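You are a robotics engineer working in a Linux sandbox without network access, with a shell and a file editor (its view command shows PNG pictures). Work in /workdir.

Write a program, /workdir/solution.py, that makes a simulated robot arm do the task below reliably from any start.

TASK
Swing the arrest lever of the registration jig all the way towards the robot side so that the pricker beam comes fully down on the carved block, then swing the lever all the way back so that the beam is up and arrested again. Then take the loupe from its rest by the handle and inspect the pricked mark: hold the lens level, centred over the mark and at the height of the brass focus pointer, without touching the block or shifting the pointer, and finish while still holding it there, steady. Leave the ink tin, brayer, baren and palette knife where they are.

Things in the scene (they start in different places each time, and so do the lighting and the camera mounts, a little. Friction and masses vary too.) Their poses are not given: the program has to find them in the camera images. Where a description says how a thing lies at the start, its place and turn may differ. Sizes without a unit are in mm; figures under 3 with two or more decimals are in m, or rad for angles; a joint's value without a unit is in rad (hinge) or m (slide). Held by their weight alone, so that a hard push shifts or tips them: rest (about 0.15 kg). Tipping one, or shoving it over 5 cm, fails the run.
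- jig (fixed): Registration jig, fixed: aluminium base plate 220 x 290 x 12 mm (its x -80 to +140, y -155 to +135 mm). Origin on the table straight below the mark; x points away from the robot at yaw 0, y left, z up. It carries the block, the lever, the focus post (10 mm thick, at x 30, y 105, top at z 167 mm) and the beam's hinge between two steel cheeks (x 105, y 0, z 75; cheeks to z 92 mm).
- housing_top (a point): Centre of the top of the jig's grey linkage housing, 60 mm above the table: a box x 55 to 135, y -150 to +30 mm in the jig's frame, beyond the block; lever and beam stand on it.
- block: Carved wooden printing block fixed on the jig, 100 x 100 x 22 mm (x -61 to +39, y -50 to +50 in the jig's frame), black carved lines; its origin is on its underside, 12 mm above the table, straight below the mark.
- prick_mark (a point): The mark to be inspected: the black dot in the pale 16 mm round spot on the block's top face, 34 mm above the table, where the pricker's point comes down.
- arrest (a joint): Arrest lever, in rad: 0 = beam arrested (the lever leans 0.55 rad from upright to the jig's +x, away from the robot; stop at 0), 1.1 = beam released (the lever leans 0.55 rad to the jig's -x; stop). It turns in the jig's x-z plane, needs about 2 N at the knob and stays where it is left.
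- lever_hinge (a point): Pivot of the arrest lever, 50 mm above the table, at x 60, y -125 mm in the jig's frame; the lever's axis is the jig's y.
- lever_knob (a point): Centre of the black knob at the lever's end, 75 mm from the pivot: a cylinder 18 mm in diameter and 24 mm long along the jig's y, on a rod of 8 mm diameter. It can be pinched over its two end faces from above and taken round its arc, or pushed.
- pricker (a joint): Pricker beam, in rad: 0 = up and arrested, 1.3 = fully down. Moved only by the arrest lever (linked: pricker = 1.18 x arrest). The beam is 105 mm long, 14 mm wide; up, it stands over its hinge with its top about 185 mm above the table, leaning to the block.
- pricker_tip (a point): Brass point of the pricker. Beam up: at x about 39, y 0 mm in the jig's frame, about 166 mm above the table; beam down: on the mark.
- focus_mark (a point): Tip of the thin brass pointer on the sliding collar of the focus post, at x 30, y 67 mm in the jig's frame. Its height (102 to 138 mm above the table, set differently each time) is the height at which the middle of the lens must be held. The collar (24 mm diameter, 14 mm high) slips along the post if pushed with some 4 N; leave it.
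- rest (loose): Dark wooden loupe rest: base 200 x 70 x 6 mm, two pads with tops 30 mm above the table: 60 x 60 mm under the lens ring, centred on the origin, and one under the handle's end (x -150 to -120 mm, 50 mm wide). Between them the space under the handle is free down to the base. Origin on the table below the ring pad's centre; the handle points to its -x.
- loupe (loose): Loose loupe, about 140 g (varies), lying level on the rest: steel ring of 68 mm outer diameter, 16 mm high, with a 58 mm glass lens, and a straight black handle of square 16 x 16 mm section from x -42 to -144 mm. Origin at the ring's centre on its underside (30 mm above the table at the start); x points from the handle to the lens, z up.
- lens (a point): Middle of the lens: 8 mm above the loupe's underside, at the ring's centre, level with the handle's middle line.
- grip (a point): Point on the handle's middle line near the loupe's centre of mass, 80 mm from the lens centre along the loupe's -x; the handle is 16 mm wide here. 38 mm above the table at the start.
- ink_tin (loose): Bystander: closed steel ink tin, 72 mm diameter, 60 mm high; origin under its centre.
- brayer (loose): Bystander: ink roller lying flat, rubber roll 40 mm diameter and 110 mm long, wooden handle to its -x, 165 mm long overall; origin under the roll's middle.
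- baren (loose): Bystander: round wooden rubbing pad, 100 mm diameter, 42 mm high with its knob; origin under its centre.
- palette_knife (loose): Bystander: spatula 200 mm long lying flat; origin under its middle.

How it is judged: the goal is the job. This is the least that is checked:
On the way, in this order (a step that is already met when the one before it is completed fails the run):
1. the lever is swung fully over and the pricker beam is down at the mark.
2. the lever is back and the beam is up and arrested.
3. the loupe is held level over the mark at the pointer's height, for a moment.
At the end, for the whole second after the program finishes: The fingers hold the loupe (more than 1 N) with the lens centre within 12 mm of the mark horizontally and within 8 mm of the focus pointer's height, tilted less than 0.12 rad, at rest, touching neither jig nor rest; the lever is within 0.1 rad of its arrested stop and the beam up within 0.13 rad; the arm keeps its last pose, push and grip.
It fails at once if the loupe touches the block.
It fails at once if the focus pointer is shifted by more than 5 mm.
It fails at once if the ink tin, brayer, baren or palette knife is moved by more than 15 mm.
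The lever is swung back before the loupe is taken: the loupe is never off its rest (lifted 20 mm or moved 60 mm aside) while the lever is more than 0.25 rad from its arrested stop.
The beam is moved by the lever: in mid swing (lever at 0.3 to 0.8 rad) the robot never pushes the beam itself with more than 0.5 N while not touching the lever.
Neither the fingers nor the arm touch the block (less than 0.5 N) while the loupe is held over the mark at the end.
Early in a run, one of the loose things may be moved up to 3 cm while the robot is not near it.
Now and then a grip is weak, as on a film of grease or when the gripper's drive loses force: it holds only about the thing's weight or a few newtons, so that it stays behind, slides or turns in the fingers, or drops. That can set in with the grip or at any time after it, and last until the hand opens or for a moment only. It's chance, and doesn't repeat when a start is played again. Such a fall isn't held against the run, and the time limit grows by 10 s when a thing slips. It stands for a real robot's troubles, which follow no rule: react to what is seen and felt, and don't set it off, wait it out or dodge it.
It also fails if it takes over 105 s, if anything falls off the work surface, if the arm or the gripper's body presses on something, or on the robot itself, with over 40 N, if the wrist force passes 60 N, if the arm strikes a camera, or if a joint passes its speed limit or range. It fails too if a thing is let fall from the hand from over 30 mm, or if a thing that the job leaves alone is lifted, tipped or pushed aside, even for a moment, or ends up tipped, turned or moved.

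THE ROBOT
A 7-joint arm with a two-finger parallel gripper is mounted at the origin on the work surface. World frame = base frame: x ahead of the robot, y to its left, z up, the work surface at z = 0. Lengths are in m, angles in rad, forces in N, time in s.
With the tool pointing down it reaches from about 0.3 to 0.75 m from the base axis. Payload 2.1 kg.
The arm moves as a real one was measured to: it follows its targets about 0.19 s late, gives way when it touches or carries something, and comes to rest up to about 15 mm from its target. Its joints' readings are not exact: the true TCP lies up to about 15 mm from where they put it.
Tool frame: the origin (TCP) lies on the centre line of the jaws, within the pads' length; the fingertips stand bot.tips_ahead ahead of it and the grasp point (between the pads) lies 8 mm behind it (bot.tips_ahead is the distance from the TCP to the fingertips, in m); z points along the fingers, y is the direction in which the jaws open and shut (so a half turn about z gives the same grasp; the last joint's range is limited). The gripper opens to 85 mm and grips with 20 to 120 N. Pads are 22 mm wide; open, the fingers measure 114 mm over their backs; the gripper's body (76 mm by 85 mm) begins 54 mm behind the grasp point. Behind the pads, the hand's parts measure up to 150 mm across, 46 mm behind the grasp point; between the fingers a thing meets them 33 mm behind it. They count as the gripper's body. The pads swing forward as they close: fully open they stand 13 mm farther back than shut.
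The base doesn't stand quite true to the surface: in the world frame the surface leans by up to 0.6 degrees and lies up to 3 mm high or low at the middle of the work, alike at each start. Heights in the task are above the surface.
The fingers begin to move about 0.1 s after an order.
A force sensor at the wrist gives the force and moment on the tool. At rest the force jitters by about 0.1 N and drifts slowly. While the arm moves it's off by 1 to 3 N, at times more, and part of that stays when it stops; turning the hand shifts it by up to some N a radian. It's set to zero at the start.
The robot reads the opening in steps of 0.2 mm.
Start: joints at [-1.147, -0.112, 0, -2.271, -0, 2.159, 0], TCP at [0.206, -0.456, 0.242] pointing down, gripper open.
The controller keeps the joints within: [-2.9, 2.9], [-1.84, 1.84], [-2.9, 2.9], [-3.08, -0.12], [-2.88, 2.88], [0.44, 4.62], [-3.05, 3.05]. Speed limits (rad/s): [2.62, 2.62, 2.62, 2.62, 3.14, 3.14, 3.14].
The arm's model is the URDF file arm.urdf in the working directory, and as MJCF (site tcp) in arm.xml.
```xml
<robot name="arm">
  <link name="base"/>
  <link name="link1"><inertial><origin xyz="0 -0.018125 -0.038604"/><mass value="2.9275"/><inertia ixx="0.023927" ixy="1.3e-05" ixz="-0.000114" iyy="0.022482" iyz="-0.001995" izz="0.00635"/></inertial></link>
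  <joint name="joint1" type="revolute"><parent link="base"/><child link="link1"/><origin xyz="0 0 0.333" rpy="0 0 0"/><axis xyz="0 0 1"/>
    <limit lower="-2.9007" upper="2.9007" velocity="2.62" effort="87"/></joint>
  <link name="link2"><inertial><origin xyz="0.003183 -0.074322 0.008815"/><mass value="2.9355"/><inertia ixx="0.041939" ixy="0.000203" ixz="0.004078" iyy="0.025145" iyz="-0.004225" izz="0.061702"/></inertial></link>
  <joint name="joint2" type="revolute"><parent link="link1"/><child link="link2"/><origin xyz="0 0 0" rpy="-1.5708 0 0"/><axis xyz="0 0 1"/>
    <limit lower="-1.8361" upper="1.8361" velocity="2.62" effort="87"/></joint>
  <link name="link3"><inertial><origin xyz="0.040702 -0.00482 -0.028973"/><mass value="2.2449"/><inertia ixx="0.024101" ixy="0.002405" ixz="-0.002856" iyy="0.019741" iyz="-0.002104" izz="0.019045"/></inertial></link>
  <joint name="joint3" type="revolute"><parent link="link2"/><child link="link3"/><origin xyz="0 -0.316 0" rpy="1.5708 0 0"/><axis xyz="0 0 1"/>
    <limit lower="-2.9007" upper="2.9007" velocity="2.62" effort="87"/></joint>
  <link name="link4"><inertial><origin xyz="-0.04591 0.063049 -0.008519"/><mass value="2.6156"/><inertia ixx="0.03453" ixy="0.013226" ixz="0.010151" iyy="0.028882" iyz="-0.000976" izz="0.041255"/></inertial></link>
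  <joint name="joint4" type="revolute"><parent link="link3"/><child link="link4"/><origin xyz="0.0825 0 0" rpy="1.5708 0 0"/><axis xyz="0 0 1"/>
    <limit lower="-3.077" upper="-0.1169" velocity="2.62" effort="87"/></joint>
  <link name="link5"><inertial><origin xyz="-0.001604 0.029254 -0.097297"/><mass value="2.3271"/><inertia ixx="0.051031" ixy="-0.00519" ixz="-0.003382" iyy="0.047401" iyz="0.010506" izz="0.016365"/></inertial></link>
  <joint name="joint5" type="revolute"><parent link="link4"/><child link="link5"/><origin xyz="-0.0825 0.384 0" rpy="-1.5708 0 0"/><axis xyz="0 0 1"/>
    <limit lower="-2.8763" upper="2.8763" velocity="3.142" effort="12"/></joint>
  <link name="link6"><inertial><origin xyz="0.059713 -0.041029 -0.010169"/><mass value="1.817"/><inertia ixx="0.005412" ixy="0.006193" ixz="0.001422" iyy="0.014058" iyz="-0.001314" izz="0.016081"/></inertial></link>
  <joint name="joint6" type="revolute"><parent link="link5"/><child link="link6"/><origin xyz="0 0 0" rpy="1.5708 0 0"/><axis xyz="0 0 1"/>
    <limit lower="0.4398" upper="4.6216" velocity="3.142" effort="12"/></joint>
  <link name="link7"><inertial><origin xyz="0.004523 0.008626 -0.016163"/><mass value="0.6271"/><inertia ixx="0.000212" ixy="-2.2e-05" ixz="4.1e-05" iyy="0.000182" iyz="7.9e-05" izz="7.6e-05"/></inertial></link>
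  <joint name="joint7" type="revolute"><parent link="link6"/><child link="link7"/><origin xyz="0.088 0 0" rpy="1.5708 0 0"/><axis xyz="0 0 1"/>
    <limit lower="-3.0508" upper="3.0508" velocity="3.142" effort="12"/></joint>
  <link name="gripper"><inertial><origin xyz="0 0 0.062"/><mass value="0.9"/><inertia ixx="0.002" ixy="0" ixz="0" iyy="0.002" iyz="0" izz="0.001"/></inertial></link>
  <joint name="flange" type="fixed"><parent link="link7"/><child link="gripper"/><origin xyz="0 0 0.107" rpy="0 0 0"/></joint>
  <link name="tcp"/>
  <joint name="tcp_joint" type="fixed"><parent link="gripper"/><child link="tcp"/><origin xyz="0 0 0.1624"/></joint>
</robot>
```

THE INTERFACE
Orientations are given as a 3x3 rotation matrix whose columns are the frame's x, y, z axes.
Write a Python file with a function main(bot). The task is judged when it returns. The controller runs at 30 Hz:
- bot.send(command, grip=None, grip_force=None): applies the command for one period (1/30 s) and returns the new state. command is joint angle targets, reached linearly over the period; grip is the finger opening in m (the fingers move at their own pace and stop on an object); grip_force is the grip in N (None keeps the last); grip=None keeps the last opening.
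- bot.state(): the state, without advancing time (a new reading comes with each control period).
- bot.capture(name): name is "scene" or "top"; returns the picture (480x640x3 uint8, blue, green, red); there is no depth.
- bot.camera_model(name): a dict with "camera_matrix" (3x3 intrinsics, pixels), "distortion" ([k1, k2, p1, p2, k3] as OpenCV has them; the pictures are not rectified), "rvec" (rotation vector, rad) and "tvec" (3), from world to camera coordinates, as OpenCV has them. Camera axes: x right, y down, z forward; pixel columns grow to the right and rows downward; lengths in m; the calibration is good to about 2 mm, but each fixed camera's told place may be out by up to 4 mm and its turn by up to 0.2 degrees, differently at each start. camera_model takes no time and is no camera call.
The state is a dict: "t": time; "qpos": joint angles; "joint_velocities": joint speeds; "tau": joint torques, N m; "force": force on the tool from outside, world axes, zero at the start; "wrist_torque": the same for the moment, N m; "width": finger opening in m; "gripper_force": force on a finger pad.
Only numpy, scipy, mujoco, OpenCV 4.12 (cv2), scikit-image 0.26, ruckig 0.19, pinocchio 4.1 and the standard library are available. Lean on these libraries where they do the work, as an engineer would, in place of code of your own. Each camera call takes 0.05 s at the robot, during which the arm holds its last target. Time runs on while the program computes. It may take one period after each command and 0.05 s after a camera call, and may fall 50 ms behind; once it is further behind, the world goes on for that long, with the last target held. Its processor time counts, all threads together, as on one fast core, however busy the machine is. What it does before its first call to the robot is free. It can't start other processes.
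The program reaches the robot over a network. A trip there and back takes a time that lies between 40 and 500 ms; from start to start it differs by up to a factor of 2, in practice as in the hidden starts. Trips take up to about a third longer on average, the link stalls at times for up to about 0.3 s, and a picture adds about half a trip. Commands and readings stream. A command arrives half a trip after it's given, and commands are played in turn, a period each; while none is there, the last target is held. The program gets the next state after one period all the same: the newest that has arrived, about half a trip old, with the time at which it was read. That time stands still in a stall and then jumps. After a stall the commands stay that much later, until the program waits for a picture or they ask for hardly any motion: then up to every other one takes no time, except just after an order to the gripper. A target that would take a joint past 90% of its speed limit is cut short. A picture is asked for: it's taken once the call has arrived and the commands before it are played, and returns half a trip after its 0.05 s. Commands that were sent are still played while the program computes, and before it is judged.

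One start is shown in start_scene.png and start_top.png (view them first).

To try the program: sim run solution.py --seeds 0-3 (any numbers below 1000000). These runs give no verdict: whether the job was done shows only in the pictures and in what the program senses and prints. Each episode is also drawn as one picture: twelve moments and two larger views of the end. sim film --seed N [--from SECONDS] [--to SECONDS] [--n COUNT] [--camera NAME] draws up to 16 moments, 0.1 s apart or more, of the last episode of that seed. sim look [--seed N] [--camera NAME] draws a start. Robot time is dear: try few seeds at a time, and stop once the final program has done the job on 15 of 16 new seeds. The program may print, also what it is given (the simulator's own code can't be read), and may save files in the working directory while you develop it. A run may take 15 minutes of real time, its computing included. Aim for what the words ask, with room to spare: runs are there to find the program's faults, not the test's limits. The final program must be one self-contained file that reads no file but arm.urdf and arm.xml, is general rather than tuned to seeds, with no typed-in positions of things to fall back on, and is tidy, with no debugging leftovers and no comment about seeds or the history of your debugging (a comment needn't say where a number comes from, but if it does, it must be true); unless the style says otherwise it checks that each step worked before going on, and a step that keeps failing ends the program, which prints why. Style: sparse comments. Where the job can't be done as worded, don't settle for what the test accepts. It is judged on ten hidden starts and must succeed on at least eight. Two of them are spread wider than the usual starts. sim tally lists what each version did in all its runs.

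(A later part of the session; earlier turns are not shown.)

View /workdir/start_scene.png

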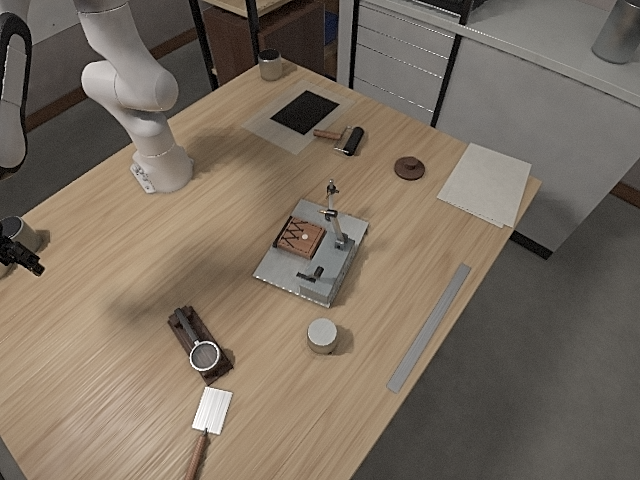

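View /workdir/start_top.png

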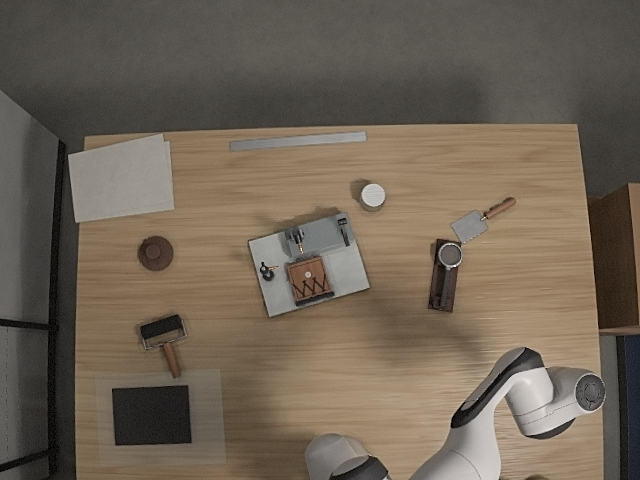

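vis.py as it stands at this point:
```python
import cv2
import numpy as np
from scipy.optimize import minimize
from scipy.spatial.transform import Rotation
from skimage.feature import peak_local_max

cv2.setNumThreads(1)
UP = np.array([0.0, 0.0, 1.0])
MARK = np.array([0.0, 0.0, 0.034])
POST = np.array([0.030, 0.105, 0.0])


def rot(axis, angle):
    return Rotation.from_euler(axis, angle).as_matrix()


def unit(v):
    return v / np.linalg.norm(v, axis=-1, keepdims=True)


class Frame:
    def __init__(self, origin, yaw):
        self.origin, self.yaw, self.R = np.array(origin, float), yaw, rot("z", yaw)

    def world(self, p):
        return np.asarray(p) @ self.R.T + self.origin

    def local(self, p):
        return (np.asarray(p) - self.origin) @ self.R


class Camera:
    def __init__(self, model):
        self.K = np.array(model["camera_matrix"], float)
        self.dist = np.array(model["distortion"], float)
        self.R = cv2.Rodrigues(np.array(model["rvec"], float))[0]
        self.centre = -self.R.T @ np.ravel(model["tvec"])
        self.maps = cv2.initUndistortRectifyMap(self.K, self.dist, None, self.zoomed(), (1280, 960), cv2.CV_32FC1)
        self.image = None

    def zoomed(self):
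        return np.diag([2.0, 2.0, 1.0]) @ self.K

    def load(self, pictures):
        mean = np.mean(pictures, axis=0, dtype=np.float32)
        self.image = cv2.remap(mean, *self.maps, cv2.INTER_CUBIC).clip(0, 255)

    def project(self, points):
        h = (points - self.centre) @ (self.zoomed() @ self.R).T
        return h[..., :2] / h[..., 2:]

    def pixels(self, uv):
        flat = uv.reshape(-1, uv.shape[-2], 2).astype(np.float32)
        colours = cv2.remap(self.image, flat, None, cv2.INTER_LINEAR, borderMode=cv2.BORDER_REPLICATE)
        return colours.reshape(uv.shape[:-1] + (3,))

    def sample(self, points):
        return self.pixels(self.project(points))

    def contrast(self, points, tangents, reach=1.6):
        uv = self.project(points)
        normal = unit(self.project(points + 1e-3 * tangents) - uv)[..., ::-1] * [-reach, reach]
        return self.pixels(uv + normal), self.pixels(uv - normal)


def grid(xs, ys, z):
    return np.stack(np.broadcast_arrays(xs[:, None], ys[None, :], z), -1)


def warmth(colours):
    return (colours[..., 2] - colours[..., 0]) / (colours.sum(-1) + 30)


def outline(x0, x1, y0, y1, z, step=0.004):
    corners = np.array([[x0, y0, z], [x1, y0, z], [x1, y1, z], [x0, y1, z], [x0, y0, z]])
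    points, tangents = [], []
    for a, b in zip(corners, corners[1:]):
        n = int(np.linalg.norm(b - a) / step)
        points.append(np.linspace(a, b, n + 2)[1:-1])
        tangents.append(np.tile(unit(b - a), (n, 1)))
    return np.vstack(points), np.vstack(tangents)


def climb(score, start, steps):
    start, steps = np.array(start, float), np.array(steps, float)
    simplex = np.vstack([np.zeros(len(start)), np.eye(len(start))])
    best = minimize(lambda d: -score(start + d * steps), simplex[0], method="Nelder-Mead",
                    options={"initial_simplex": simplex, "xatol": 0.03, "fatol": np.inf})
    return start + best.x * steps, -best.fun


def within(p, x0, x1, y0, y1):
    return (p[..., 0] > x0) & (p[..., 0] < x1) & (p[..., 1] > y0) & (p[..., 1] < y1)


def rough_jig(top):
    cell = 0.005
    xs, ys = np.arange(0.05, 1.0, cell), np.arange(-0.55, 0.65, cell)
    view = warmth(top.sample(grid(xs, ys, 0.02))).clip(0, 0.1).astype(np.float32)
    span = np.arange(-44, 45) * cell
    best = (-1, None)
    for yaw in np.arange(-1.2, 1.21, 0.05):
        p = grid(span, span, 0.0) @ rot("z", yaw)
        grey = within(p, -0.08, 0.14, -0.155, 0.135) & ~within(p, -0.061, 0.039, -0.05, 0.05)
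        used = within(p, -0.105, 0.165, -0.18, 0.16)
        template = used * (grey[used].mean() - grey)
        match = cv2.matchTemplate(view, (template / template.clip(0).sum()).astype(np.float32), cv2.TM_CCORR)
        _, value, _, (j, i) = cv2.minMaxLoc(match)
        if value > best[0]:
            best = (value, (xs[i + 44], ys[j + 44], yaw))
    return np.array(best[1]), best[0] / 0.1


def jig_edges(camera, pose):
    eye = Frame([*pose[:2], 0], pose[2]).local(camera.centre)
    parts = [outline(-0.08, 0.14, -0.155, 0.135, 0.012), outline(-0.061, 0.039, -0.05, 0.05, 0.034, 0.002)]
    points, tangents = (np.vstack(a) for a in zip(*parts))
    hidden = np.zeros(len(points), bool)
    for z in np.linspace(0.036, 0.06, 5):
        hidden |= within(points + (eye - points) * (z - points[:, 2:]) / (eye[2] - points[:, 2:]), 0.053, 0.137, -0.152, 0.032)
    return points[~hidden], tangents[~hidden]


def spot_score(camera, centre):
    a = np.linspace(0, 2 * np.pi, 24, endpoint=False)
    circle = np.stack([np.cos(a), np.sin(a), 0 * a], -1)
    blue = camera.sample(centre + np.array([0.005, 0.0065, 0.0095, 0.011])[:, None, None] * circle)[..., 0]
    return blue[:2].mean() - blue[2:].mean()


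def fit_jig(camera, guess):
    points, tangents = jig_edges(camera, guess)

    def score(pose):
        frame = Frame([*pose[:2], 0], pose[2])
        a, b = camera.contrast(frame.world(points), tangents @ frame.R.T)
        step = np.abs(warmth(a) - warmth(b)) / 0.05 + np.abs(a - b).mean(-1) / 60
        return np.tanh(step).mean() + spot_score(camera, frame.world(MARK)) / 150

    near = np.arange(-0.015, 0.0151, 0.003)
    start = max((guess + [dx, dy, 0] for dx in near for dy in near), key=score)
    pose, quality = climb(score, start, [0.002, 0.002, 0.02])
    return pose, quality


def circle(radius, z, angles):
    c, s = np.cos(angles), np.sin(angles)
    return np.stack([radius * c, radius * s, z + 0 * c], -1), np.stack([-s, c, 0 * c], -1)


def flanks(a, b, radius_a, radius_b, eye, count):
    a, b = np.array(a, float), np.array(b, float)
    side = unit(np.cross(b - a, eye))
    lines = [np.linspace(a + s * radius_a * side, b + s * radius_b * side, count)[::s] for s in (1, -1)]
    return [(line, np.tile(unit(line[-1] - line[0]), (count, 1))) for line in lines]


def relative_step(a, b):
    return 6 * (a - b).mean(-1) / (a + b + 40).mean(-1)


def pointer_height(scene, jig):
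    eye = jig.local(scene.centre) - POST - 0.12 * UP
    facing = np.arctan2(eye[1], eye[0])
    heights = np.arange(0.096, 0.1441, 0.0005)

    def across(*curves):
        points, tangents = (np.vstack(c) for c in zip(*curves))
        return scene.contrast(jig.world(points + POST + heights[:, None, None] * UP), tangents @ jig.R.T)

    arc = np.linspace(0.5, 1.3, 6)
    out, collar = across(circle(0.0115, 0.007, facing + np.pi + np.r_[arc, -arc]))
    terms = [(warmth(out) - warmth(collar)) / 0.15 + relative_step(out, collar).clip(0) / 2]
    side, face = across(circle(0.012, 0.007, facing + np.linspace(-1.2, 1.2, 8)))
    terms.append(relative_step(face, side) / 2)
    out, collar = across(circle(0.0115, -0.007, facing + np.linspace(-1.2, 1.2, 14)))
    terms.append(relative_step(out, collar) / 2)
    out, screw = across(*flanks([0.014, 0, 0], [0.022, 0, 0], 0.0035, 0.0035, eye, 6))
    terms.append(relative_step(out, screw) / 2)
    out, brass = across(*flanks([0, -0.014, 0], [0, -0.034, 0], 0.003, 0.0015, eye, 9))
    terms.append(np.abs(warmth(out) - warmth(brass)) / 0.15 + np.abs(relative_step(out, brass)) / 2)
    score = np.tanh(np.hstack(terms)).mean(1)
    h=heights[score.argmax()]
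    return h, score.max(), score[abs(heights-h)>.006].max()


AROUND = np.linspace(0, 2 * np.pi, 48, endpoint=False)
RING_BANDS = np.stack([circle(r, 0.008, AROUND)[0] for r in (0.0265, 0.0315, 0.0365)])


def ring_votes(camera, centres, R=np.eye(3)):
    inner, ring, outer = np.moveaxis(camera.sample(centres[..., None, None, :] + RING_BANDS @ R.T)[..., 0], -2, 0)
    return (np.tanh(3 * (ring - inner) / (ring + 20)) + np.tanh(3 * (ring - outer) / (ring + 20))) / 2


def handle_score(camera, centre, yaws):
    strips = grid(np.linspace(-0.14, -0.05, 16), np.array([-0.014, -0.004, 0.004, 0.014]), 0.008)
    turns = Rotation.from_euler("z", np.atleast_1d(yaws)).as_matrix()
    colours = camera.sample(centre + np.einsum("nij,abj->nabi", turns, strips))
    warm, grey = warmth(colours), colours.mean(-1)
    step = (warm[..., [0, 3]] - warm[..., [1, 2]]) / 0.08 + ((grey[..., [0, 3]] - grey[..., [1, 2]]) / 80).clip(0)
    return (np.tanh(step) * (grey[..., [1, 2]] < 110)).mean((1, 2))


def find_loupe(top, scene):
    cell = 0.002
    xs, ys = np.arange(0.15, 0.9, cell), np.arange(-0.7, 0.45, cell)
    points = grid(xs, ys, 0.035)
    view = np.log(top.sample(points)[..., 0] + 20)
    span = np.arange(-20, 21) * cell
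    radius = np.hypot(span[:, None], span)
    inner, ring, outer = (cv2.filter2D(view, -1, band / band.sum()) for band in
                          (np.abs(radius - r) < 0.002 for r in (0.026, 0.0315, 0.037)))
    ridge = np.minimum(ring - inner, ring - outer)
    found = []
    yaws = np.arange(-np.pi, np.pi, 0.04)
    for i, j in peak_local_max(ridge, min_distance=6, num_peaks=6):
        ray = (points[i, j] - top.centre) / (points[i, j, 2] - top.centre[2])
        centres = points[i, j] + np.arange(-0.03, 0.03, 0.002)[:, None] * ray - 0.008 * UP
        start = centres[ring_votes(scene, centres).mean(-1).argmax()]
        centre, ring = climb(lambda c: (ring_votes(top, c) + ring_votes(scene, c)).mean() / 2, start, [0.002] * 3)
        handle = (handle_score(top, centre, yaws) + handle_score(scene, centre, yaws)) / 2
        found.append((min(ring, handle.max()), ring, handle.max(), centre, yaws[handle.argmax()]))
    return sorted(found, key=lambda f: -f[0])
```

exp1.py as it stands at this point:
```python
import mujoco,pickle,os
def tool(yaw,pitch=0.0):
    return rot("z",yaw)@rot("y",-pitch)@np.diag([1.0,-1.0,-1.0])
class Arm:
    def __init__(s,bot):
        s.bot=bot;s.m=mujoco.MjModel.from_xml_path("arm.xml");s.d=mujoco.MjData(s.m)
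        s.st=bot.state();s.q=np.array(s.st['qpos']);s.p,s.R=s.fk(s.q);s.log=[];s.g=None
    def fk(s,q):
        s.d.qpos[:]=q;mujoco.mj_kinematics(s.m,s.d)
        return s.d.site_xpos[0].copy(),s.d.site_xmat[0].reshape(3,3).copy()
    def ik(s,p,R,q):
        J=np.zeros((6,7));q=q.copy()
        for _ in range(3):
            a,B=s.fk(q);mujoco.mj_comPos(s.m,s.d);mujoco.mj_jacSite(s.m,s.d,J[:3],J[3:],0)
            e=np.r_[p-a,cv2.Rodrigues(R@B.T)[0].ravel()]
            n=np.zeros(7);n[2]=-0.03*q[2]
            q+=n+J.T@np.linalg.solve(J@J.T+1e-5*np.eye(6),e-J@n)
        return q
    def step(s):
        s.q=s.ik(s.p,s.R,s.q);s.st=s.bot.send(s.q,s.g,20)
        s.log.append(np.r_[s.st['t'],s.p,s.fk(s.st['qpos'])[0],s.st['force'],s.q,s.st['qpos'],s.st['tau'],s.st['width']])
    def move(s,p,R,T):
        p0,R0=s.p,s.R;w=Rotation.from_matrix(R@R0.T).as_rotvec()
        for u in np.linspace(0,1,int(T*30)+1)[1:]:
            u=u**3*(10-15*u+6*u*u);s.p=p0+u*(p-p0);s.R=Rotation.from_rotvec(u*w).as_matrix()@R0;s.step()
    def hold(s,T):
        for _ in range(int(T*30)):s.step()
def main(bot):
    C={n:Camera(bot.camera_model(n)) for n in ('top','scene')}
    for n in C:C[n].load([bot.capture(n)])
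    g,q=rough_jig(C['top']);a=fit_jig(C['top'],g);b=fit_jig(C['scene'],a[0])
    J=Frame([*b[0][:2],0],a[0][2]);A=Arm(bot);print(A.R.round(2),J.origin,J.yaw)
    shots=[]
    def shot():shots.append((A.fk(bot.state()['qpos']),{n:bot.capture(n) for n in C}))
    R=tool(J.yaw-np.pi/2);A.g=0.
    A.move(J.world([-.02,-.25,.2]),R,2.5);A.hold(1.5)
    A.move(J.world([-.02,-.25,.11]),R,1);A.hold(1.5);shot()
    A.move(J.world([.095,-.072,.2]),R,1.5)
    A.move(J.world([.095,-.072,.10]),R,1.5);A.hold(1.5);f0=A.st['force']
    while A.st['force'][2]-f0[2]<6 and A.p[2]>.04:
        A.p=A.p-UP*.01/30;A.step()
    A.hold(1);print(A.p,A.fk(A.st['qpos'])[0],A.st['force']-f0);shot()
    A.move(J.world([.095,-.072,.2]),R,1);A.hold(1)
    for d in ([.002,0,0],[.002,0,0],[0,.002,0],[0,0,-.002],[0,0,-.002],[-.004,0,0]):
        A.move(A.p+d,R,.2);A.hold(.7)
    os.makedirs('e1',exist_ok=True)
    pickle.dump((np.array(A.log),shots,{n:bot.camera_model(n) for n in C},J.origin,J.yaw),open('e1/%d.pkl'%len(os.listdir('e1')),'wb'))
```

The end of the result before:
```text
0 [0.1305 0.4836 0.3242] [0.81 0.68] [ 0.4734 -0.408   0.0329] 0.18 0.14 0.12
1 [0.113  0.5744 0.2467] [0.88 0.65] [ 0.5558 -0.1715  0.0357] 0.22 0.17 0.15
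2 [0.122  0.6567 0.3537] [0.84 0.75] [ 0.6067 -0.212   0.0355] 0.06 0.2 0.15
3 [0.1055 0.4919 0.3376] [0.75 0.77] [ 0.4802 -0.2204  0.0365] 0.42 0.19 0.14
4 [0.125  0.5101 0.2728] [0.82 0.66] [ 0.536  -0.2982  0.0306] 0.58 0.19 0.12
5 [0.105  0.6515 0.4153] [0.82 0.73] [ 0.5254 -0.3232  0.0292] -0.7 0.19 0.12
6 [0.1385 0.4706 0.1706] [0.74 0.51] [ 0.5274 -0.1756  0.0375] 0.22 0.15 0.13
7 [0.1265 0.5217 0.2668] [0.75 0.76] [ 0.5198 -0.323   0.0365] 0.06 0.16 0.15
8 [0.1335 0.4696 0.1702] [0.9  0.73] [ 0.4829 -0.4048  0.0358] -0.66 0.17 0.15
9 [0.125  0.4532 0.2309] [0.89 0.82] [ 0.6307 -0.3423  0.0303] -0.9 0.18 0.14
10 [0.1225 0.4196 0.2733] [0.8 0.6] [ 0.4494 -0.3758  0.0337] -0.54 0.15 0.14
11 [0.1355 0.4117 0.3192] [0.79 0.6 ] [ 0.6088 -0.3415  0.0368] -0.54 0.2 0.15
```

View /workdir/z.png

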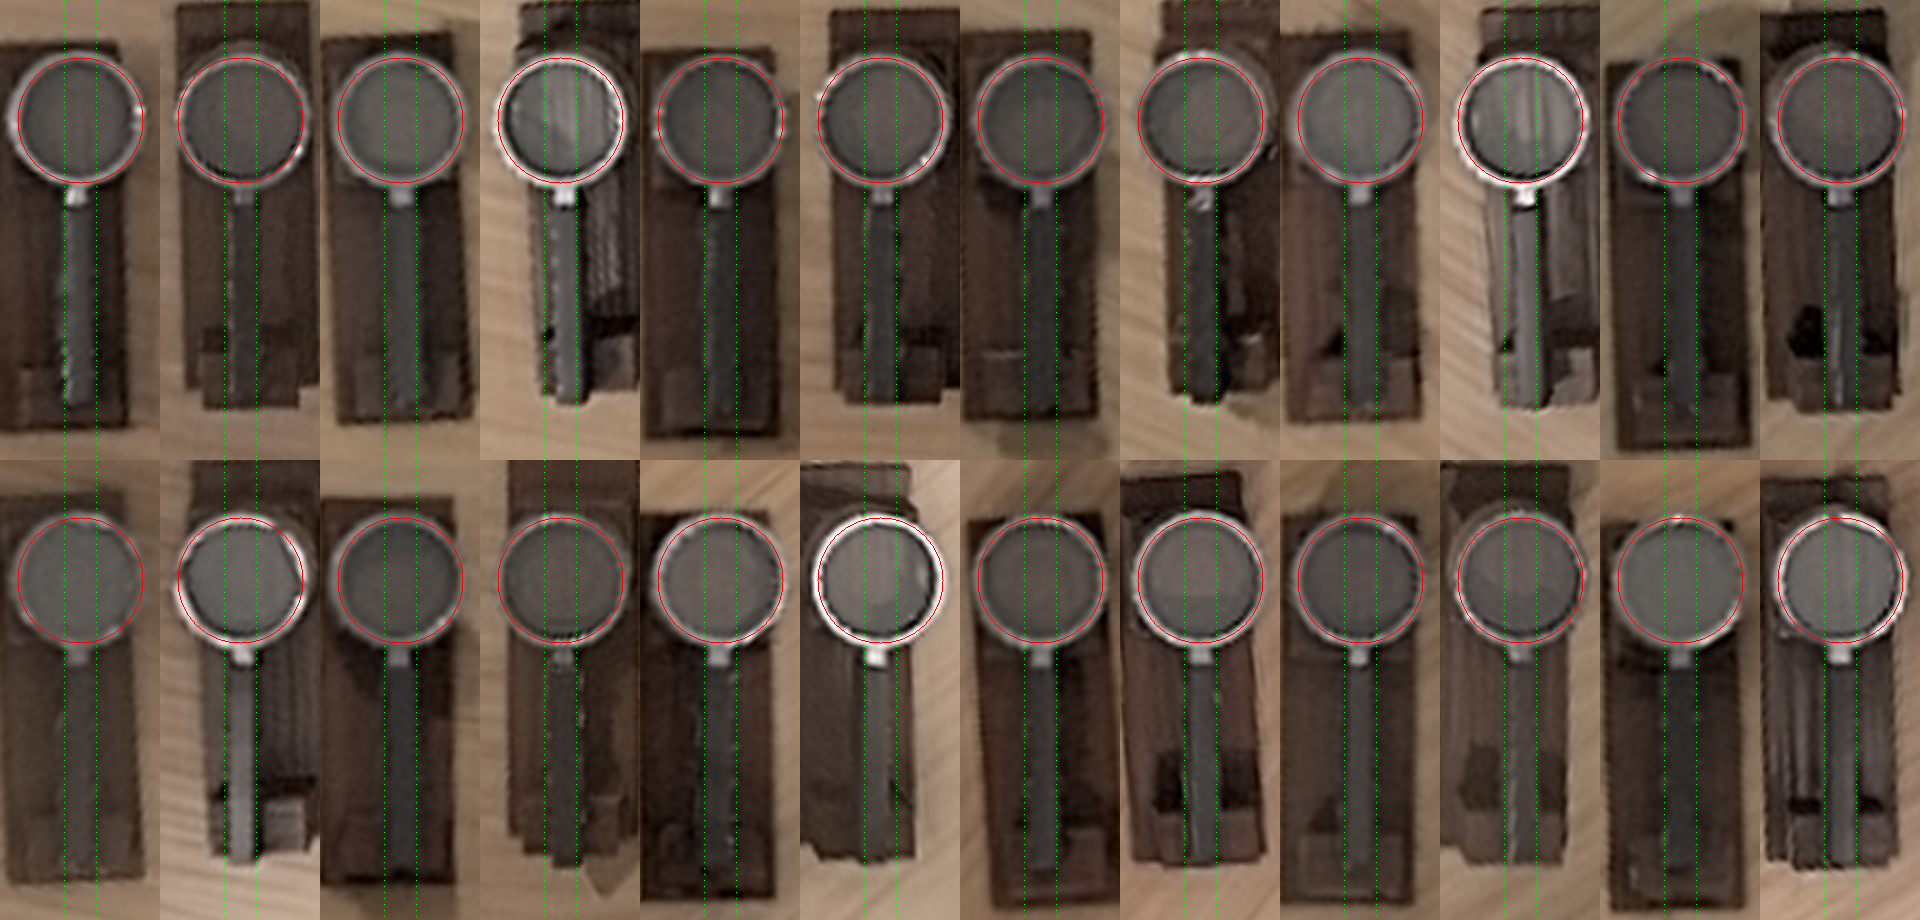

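```bash
cd /workdir; python - <<'E'
s=open('vis.py').read()
s=s.replace("""    h=heights[score.argmax()]
    return h, score.max(), score[abs(heights-h)>.006].max()""","    return heights[score.argmax()], score.max()")
s=s.replace("return sorted(found, key=lambda f: -f[0])","return max(found, key=lambda f: f[0])").replace("ring, handle.max(), centre, yaws[handle.argmax()]))","Frame(centre, yaws[handle.argmax()])))")
s=s.replace("import numpy as np\n","import mujoco\nimport numpy as np\nimport ruckig\n")
open('vis.py','w').write(s)
E
cat > arm.py <<'E'


class Failure(Exception):
    pass


DT = 1 / 30
DOWN = np.diag([1.0, -1.0, -1.0])


def pose(position, yaw, lean=0.0):
    return np.r_[position, yaw, lean]


def attitude(yaw, lean):
    return Rotation.from_euler("ZY", [yaw, -lean]).as_matrix()


def line(a, b, speed):
    length = max(np.linalg.norm(b[:3] - a[:3]) / speed, abs(b[3] - a[3]) / 1.0, abs(b[4] - a[4]) / 0.5, 1e-3)
    limits = ruckig.InputParameter(1)
    limits.target_position = [length]
    limits.max_velocity, limits.max_acceleration, limits.max_jerk = [1.0], [2.5], [15.0]
    profile = ruckig.Trajectory(1)
    ruckig.Ruckig(1).calculate(limits, profile)
    times = np.linspace(0, profile.duration, int(profile.duration / DT) + 2)[1:]
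    return [a + (b - a) * profile.at_time(t)[0][0] / length for t in times]


class Arm:
    def __init__(self, bot):
        self.bot = bot
        self.model = mujoco.MjModel.from_xml_path("arm.xml")
        self.data = mujoco.MjData(self.model)
        self.state = bot.state()
        self.q = np.array(self.state["qpos"], float)
        self.offset = np.zeros(3)
        self.trim = np.zeros(6)
        self.grip, self.grip_force = 0.085, 20
        self.lag = 0.7
        position, R = self.measured()
        self.target = pose(position, np.arctan2(R[1, 0], R[0, 0]))

    def forward(self, q):
        self.data.qpos[:] = q
        mujoco.mj_kinematics(self.model, self.data)
        return self.data.site_xpos[0].copy(), self.data.site_xmat[0].reshape(3, 3).copy()

    def inverse(self, position, R, q, rounds=3):
        q, jacobian, free = q.copy(), np.zeros((6, 7)), [0, 1, 3, 4, 5, 6]
        for _ in range(rounds):
            at, facing = self.forward(q)
            mujoco.mj_comPos(self.model, self.data)
            mujoco.mj_jacSite(self.model, self.data, jacobian[:3], jacobian[3:], 0)
            error = np.r_[position - at, cv2.Rodrigues(R @ facing.T)[0].ravel()]
            J = jacobian[:, free]
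            q[free] += np.linalg.solve(J.T @ J + 1e-4 * np.eye(6), J.T @ error).clip(-0.3, 0.3)
        return q

    def reaches(self, target):
        azimuth = np.arctan2(target[1], target[0])
        seed = np.array([azimuth, 0.3, 0, -2.2, 0, 2.5, azimuth - target[3]])
        q = self.inverse(target[:3] + self.offset, attitude(*target[3:]) @ DOWN, seed, 20)
        low, high = self.model.jnt_range.T
        miss = np.linalg.norm(self.forward(q)[0] - target[:3] - self.offset)
        return miss < 1e-3 and np.all((q > low + 0.1) & (q < high - 0.1))

    def measured(self):
        position, R = self.forward(self.state["qpos"])
        return position - self.offset, R @ DOWN

    def error(self):
        position, R = self.measured()
        return np.r_[self.target[:3] - position, cv2.Rodrigues(attitude(*self.target[3:]) @ R.T)[0].ravel()]

    def step(self):
        R = cv2.Rodrigues(self.trim[3:])[0] @ attitude(*self.target[3:]) @ DOWN
        q = self.inverse(self.target[:3] + self.offset + self.trim[:3], R, self.q)
        low, high = self.model.jnt_range.T
        self.q = np.clip(self.q + (q - self.q).clip(-0.06, 0.06), low + 0.04, high - 0.04)
        self.state = self.bot.send(self.q, self.grip, self.grip_force)

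    def hold(self, seconds):
        for _ in range(round(seconds / DT)):
            self.step()

    def wait_still(self):
        self.hold(self.lag)
        recent = []
        for _ in range(45):
            self.step()
            if not recent or self.state["t"] > recent[-1][0]:
                recent.append((self.state["t"], self.measured()[0]))
            if len(recent) > 4 and np.linalg.norm(recent[-1][1] - recent[-5][1]) < 0.0005:
                return

    def settle(self, tolerance=0.002, patience=2.5):
        self.wait_still()
        for _ in range(round(patience / DT)):
            error = self.error()
            if np.linalg.norm(error[:3]) < tolerance and np.linalg.norm(error[3:]) < 10 * tolerance:
                break
            most = np.repeat([0.02, 0.06], 3)
            self.trim = (self.trim + error * DT * 0.7 / self.lag).clip(-most, most)
            self.step()

    def force(self):
        samples = []
        for _ in range(4):
            self.step()
            samples.append(self.state["force"])
        return np.mean(samples, axis=0)

    def follow(self, path, stop=lambda: False):
        for self.target in path:
            self.step()
            if stop():
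                return False
        return True

    def move(self, target, speed=0.25):
        start, rest = self.target, np.array(self.state["force"])
        if not self.follow(line(start, target, speed), lambda: np.linalg.norm(self.state["force"] - rest) > 25):
            raise Failure("the hand ran into something")

    def rise(self, z, speed=0.15):
        self.move(np.r_[self.target[:2], max(z, self.target[2]), self.target[3:]], speed)

    def press(self, path, direction, threshold):
        rest = self.force()
        def felt():
            return (rest - self.state["force"]) @ direction > threshold
        self.follow(list(path) + [path[-1]] * round(self.lag / DT), felt)
        if not felt():
            return None
        contact = self.measured()[0]
        return contact

    def set_grip(self, width, force=20):
        self.grip, self.grip_force = width, force
        self.hold(self.lag)
        for _ in range(12):
            before = self.state
            self.hold(0.15)
            if self.state["t"] > before["t"] and abs(self.state["width"] - before["width"]) < 0.0003:
                break
E
cat > job.py <<'E'


CLEAR = 0.19
HINGE = np.array([0.060, -0.125, 0.050])
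LEVER, THROW = 0.075, 0.075 * np.sin(0.55)
CAGE, KNOB = 0.06, 0.018


class Job:
    def __init__(self, bot):
        self.bot = bot
        self.arm = Arm(bot)
        self.top, self.scene = (Camera(bot.camera_model(name)) for name in ("top", "scene"))

    def look(self, count=1):
        for name, camera in (("top", self.top), ("scene", self.scene)):
            camera.load([self.bot.capture(name) for _ in range(count)])
        self.arm.step()

    def survey(self):
        start = self.arm.state["t"]
        self.look(2)
        self.arm.lag = float(np.clip((self.arm.state["t"] - start) / 4 + 0.2, 0.35, 0.9))
        guess, match = rough_jig(self.top)
        above, _ = fit_jig(self.top, guess)
        aslant, _ = fit_jig(self.scene, above)
        gap = np.r_[(aslant - above)[:2], 0]
        self.top.centre += gap / 2
        self.scene.centre -= gap / 2
        self.jig = Frame(np.r_[above[:2], 0] + gap / 2, above[2])
        self.focus, _ = pointer_height(self.scene, self.jig)
        print("jig", self.jig.origin.round(3), round(self.jig.yaw, 2), "focus", round(self.focus, 4), "lag", self.arm.lag, gap.round(4))

    def across(self, point):
        return pose(self.jig.world(point), self.jig.yaw - np.pi / 2)

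    def gauge_height(self):
        arm, level = self.arm, 0.060 + self.bot.tips_ahead
        arm.grip = 0.0
        above = self.across([0.095, -0.072, level + 0.028])
        arm.move(self.across([0.03, -0.10, 0.21]), 0.35)
        arm.move(self.across([0.095, -0.072, 0.18]))
        arm.settle(0.004)
        arm.move(above, 0.12)
        arm.wait_still()
        contact = arm.press(line(above, self.across([0.095, -0.072, level - 0.03]), 0.015), -UP, 5)
        if contact is None:
            raise Failure("the housing's top was not felt")
        arm.offset[2] = contact[2] - level
        arm.target = arm.target - np.r_[arm.offset, 0, 0]
        print("dz", arm.offset[2].round(4))
        arm.rise(0.165)

    def push_lever(self, sign):
        arm = self.arm
        slack = sign * (CAGE - KNOB) / 2
        x = self.jig.local(arm.target[:3])[0] - HINGE[0] - slack
        path, speed = [], 0.0
        while sign * x < THROW + 0.035:
            wanted = 0.045 if sign * x < THROW - 0.015 else 0.015
            speed += np.clip(wanted - speed, -0.005, 0.005)
            x += sign * speed * DT
            rise = np.sqrt(LEVER ** 2 - min(abs(x), THROW) ** 2)
            path.append(self.across(HINGE + [x + slack, 0, rise - 0.005]))
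        contact = arm.press(path, sign * self.jig.R[:, 0], 9)
        if contact is None:
            return None
        stop = self.jig.local(contact) - HINGE - [slack + sign * THROW, 0, 0]
        arm.move(self.across(HINGE + [stop[0] + sign * THROW + slack / 2, 0, LEVER * np.cos(0.55) - 0.005]), 0.08)
        print("stop", stop.round(4))
        return stop[0]

    def work_lever(self):
        arm = self.arm
        arm.move(self.across(HINGE + [THROW, 0, 0.112]))
        arm.grip = CAGE
        arm.settle(0.003)
        arm.move(self.across(HINGE + [THROW, 0, LEVER * np.cos(0.55) - 0.005]), 0.06)
        arm.settle(0.003)
        self.look()
        a = self.push_lever(-1)
        self.look()
        b = self.push_lever(1)
        arm.rise(CLEAR)
        arm.offset += self.jig.R[:, 0] * (a + b) / 2

    def plan_hold(self):
        for turn in (0.0, 0.4, 0.8):
            for lean in (0.22, 0.15, 0.08, 0.0):
                yaw = self.jig.yaw + turn
                target = pose(self.jig.world([0, 0, self.focus]) - rot("z", yaw)[:, 0] * 0.085, yaw, lean)
                if self.arm.reaches(target):
                    return yaw, lean

    def run(self):
        arm = self.arm
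        self.survey()
        self.gauge_height()
        self.work_lever()
        arm.move(pose([0.36, 0.0, 0.24], 0.0))
        arm.wait_still()
        self.look()
        score, loupe = find_loupe(self.top, self.scene)
        yaw, lean = self.plan_hold()
        print("loupe", loupe.origin.round(4), loupe.yaw, score, "lean", lean, arm.state["t"])
        arm.grip = 0.06
        grip = loupe.world([-0.08, 0, 0]); grip[2] = (grip[2] + 0.038) / 2
        tcp = grip - attitude(loupe.yaw, lean) @ UP * 0.006
        arm.move(pose([*tcp[:2], 0.17], loupe.yaw, lean))
        arm.move(pose(tcp + 0.045 * UP, loupe.yaw, lean))
        arm.settle(0.003)
        arm.move(pose(tcp, loupe.yaw, lean), 0.06)
        arm.settle()
        self.look()
        arm.set_grip(0.0, 60)
        print("width", arm.state["width"], arm.state["gripper_force"])
        self.look()
        p, R = arm.measured()
        held = R.T @ (np.r_[loupe.origin[:2], grip[2]] - p)
        arm.rise(tcp[2] + 0.02, 0.05)
        arm.wait_still()
        self.look()
        arm.rise(0.135, 0.1)
        arm.wait_still()
        self.look()
        final = pose(self.jig.world([0, 0, self.focus]) - attitude(yaw, lean) @ held, yaw, lean)
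        way = final.copy(); way[:3] += self.jig.R @ [-0.02, -0.12, 0]; way[2] = 0.135
        arm.move(way, 0.2)
        arm.move(final, 0.1)
        arm.settle()
        self.look()
        print("err", arm.error().round(4))


def main(bot):
    try:
        Job(bot).run()
    except Failure as why:
        print("Stopped:", why)
E
cat > hook.py <<'E'

import pickle as _pk, os as _os
class _Rec:
    def __init__(s,b): s.b=b; s.tips_ahead=b.tips_ahead; s.log=[]; s.shots=[]
    def state(s): return s.b.state()
    def camera_model(s,n): return s.b.camera_model(n)
    def capture(s,n): return s.b.capture(n)
    def send(s,q,g=None,f=None):
        st=s.b.send(q,g,f); s.log.append((np.array(q),g,st)); return st
_main=main
_look=Job.look
def _l(self,*a,**k):
    r=_look(self,*a,**k)
    self.bot.shots.append(dict(t=self.arm.state['t'],hand=self.arm.measured(),im=[c.image.astype(np.uint8) for c in (self.top,self.scene)]))
    self.bot.job=self
    return r
Job.look=_l
def main(bot):
    r=_Rec(bot)
    try: _main(r)
    finally:
        j=r.job
        _os.makedirs('rec',exist_ok=True)
        n=len(_os.listdir('rec'))
        _pk.dump(dict(log=r.log,shots=r.shots,models=[bot.camera_model(c) for c in ('top','scene')],centres=[j.top.centre,j.scene.centre],jig=(j.jig.origin,j.jig.yaw),focus=j.focus,offset=j.arm.offset),open('rec/%d.pkl'%n,'wb'))
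        print('rec',n)
E
cat vis.py arm.py job.py hook.py > dev.py; for s in 0 3 10; do sim run dev.py --seeds $s; done
```

```text
seed 0: stopped at 61.23 s: the program stopped with an error, or used up its computing time (61.23 s, 0.05 s of it while the program computed)
  peaks (forces smoothed over 0.04 s; joint_speed as a share of its limit): {'wrist_N': 12.54, 'joint_speed': 0.4}
  printed:
    Traceback (most recent call last):
      File "/workdir/dev.py", line 535, in main
        _pk.dump(dict(log=r.log,shots=r.shots,models=[bot.camera_model(c) for c in ('top','scene')],centres=[j.top.centre,j.scene.centre],jig=(j.jig.origin,j.jig.yaw),focus=j.focus,offset=j.arm.offset),open('rec/%d.pkl'%n,'wb'))
        ~~~~~~~~^^^^^^^^^^^^^^^^^^^^^^^^^^^^^^^^^^^^^^^^^^^^^^^^^^^^^^^^^^^^^^^^^^^^^^^^^^^^^^^^^^^^^^^^^^^^^^^^^^^^^^^^^^^^^^^^^^^^^^^^^^^^^^^^^^^^^^^^^^^^^^^^^^^^^^^^^^^^^^^^^^^^^^^^^^^^^^^^^^^^^^^^^^^^^^^^^^^^^^^^^^^^^^^^^^^^
    OSError: [Errno 27] File too large
    jig [0.486 0.18  0.   ] -0.22 focus 0.1305 lag 0.504175 [-0.0099  0.0019  0.    ]
    dz 0.0088
    stop [ 0.0111 -0.0019  0.056 ]
    stop [0.0085 0.0003 0.0556]
    loupe [ 0.4735 -0.4082  0.0336] 0.17840734641020983 0.6515270471572876 lean 0.22 36.2333
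    width 0.014875 58.82915496826172
    err [-0.0019 -0.0014 -0.001  -0.0004  0.0011  0.0105]
seed 0 drawn, picture: /workdir/pics/film_16_0.png
1 run
seed 3: stopped at 63.57 s: the program stopped with an error, or used up its computing time (63.57 s)
  peaks (forces smoothed over 0.04 s; joint_speed as a share of its limit): {'wrist_N': 12.44, 'joint_speed': 0.4}
  printed:
    Traceback (most recent call last):
      File "/workdir/dev.py", line 535, in main
        _pk.dump(dict(log=r.log,shots=r.shots,models=[bot.camera_model(c) for c in ('top','scene')],centres=[j.top.centre,j.scene.centre],jig=(j.jig.origin,j.jig.yaw),focus=j.focus,offset=j.arm.offset),open('rec/%d.pkl'%n,'wb'))
        ~~~~~~~~^^^^^^^^^^^^^^^^^^^^^^^^^^^^^^^^^^^^^^^^^^^^^^^^^^^^^^^^^^^^^^^^^^^^^^^^^^^^^^^^^^^^^^^^^^^^^^^^^^^^^^^^^^^^^^^^^^^^^^^^^^^^^^^^^^^^^^^^^^^^^^^^^^^^^^^^^^^^^^^^^^^^^^^^^^^^^^^^^^^^^^^^^^^^^^^^^^^^^^^^^^^^^^^^^^^^
    OSError: [Errno 27] File too large
    jig [0.429 0.164 0.   ] 0.05 focus 0.1055 lag 0.6479250000000001 [-0.002   0.0036  0.    ]
    dz 0.0084
    stop [ 0.0062 -0.0018  0.0577]
    stop [ 0.0038 -0.0004  0.0551]
    loupe [ 0.4803 -0.2204  0.0363] 0.41840734641021005 0.747729480266571 lean 0.22 38.2917
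    width 0.014875 58.86928081512451
    err [-0.0006 -0.0022  0.0015 -0.0035 -0.0023  0.007 ]
seed 3 drawn, picture: /workdir/pics/film_17_3.png
1 run
seed 10: stopped at 59.90 s: the program stopped with an error, or used up its computing time (59.9 s)
  peaks (forces smoothed over 0.04 s; joint_speed as a share of its limit): {'wrist_N': 11.71, 'joint_speed': 0.39}
  printed:
    Traceback (most recent call last):
      File "/workdir/dev.py", line 535, in main
        _pk.dump(dict(log=r.log,shots=r.shots,models=[bot.camera_model(c) for c in ('top','scene')],centres=[j.top.centre,j.scene.centre],jig=(j.jig.origin,j.jig.yaw),focus=j.focus,offset=j.arm.offset),open('rec/%d.pkl'%n,'wb'))
        ~~~~~~~~^^^^^^^^^^^^^^^^^^^^^^^^^^^^^^^^^^^^^^^^^^^^^^^^^^^^^^^^^^^^^^^^^^^^^^^^^^^^^^^^^^^^^^^^^^^^^^^^^^^^^^^^^^^^^^^^^^^^^^^^^^^^^^^^^^^^^^^^^^^^^^^^^^^^^^^^^^^^^^^^^^^^^^^^^^^^^^^^^^^^^^^^^^^^^^^^^^^^^^^^^^^^^^^^^^^^
    OSError: [Errno 27] File too large
    jig [0.497 0.057 0.   ] -0.21 focus 0.1225 lag 0.48957500000000004 [0.0014 0.0042 0.    ]
    dz 0.0083
    stop [ 0.0083 -0.0031  0.0559]
    stop [ 0.0053 -0.0004  0.0554]
    loupe [ 0.4495 -0.376   0.0341] -0.5415926535897908 0.572093 lean 0.22 35.9417
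    width 0.014875 59.872387647628784
    err [-0.0029 -0.0015 -0.0008 -0.0037  0.0051  0.0099]
seed 10 drawn, picture: /workdir/pics/film_18_10.png
1 run
```

```bash
cd /workdir; rm -rf rec; cat > hook.py <<'E'

import pickle as _pk, os as _os
class _Rec:
    def __init__(s,b): s.b=b; s.tips_ahead=b.tips_ahead; s.log=[]; s.shots=[]; s.raw=[]
    def state(s): return s.b.state()
    def camera_model(s,n): return s.b.camera_model(n)
    def capture(s,n):
        im=s.b.capture(n); s.raw.append((len(s.shots),n,im)); return im
    def send(s,q,g=None,f=None):
        st=s.b.send(q,g,f); s.log.append((np.array(q),g,st)); return st
_main=main
_look=Job.look
def _l(self,*a,**k):
    r=_look(self,*a,**k)
    self.bot.shots.append(dict(t=self.arm.state['t'],hand=self.arm.measured(),width=self.arm.state['width']))
    self.bot.job=self
    return r
Job.look=_l
def main(bot):
    r=_Rec(bot)
    try: _main(r)
    finally:
        j=r.job
        _os.makedirs('rec',exist_ok=True)
        n=len(_os.listdir('rec')); _os.makedirs('rec/%d'%n)
        for k,(i,c,im) in enumerate(r.raw): np.save('rec/%d/%d_%s_%d.npy'%(n,i,c,k),im)
        _pk.dump(dict(log=r.log,shots=r.shots,models=[bot.camera_model(c) for c in ('top','scene')],centres=[j.top.centre,j.scene.centre],jig=(j.jig.origin,j.jig.yaw),focus=j.focus,offset=j.arm.offset),open('rec/%d/d.pkl'%n,'wb'))
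        print('rec',n)
E
cat vis.py arm.py job.py hook.py > dev.py; for s in 1 4 9; do sim run dev.py --seeds $s; done
```

View /workdir/pics/film_17_3.png

```text
seed 1: ran (53.23 s, 0.06 s of it while the program computed)
  peaks (forces smoothed over 0.04 s; joint_speed as a share of its limit): {'wrist_N': 12.19, 'joint_speed': 0.32}
  printed:
    jig [0.514 0.064 0.   ] 0.27 focus 0.1125 lag 0.472925 [ 0.0032 -0.0073  0.    ]
    dz 0.0091
    stop [0.0031 0.0013 0.0537]
    stop [ 0.0038 -0.0023  0.0566]
    loupe [ 0.5559 -0.1714  0.0371] 0.21840734641020987 0.6464161 lean 0.22 32.2417
    width 0.014875 59.51254752546902
    err [-0.0003  0.0004 -0.0003  0.0052  0.0045 -0.0032]
    rec 0
seed 1 drawn, picture: /workdir/pics/film_19_1.png
1 run
seed 4: ran (64.38 s)
  peaks (forces smoothed over 0.04 s; joint_speed as a share of its limit): {'wrist_N': 11.98, 'joint_speed': 0.43}
  printed:
    jig [0.55  0.159 0.   ] -0.25 focus 0.1245 lag 0.5541750000000001 [-0.0022  0.0052  0.    ]
    dz 0.0093
    stop [0.0139 0.0007 0.056 ]
    stop [0.0108 0.0026 0.0547]
    loupe [ 0.536  -0.2982  0.0306] 0.5784073464102102 0.6539708 lean 0.22 36.9667
    width 0.01505 58.97427320480347
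    err [-0.0028 -0.0014 -0.0012 -0.0004  0.0013  0.0124]
    rec 1
seed 4 drawn, picture: /workdir/pics/film_20_4.png
1 run
seed 9: ran (57.57 s, 0.07 s of it while the program computed)
  peaks (forces smoothed over 0.04 s; joint_speed as a share of its limit): {'wrist_N': 12.5, 'joint_speed': 0.36}
  printed:
    jig [0.462 0.206 0.   ] 0.17 focus 0.125 lag 0.48125 [-0.0105  0.004   0.    ]
    dz 0.0093
    stop [0.0057 0.     0.0563]
    stop [ 0.0038 -0.0013  0.056 ]
    loupe [ 0.6307 -0.3423  0.0303] -0.9015926535897911 0.82176304 lean 0.22 34.15
    width 0.01505 58.77728998661041
    err [-0.0004 -0.0009 -0.0004  0.0013  0.0044  0.0032]
    rec 2
seed 9 drawn, picture: /workdir/pics/film_21_9.png
1 run
```

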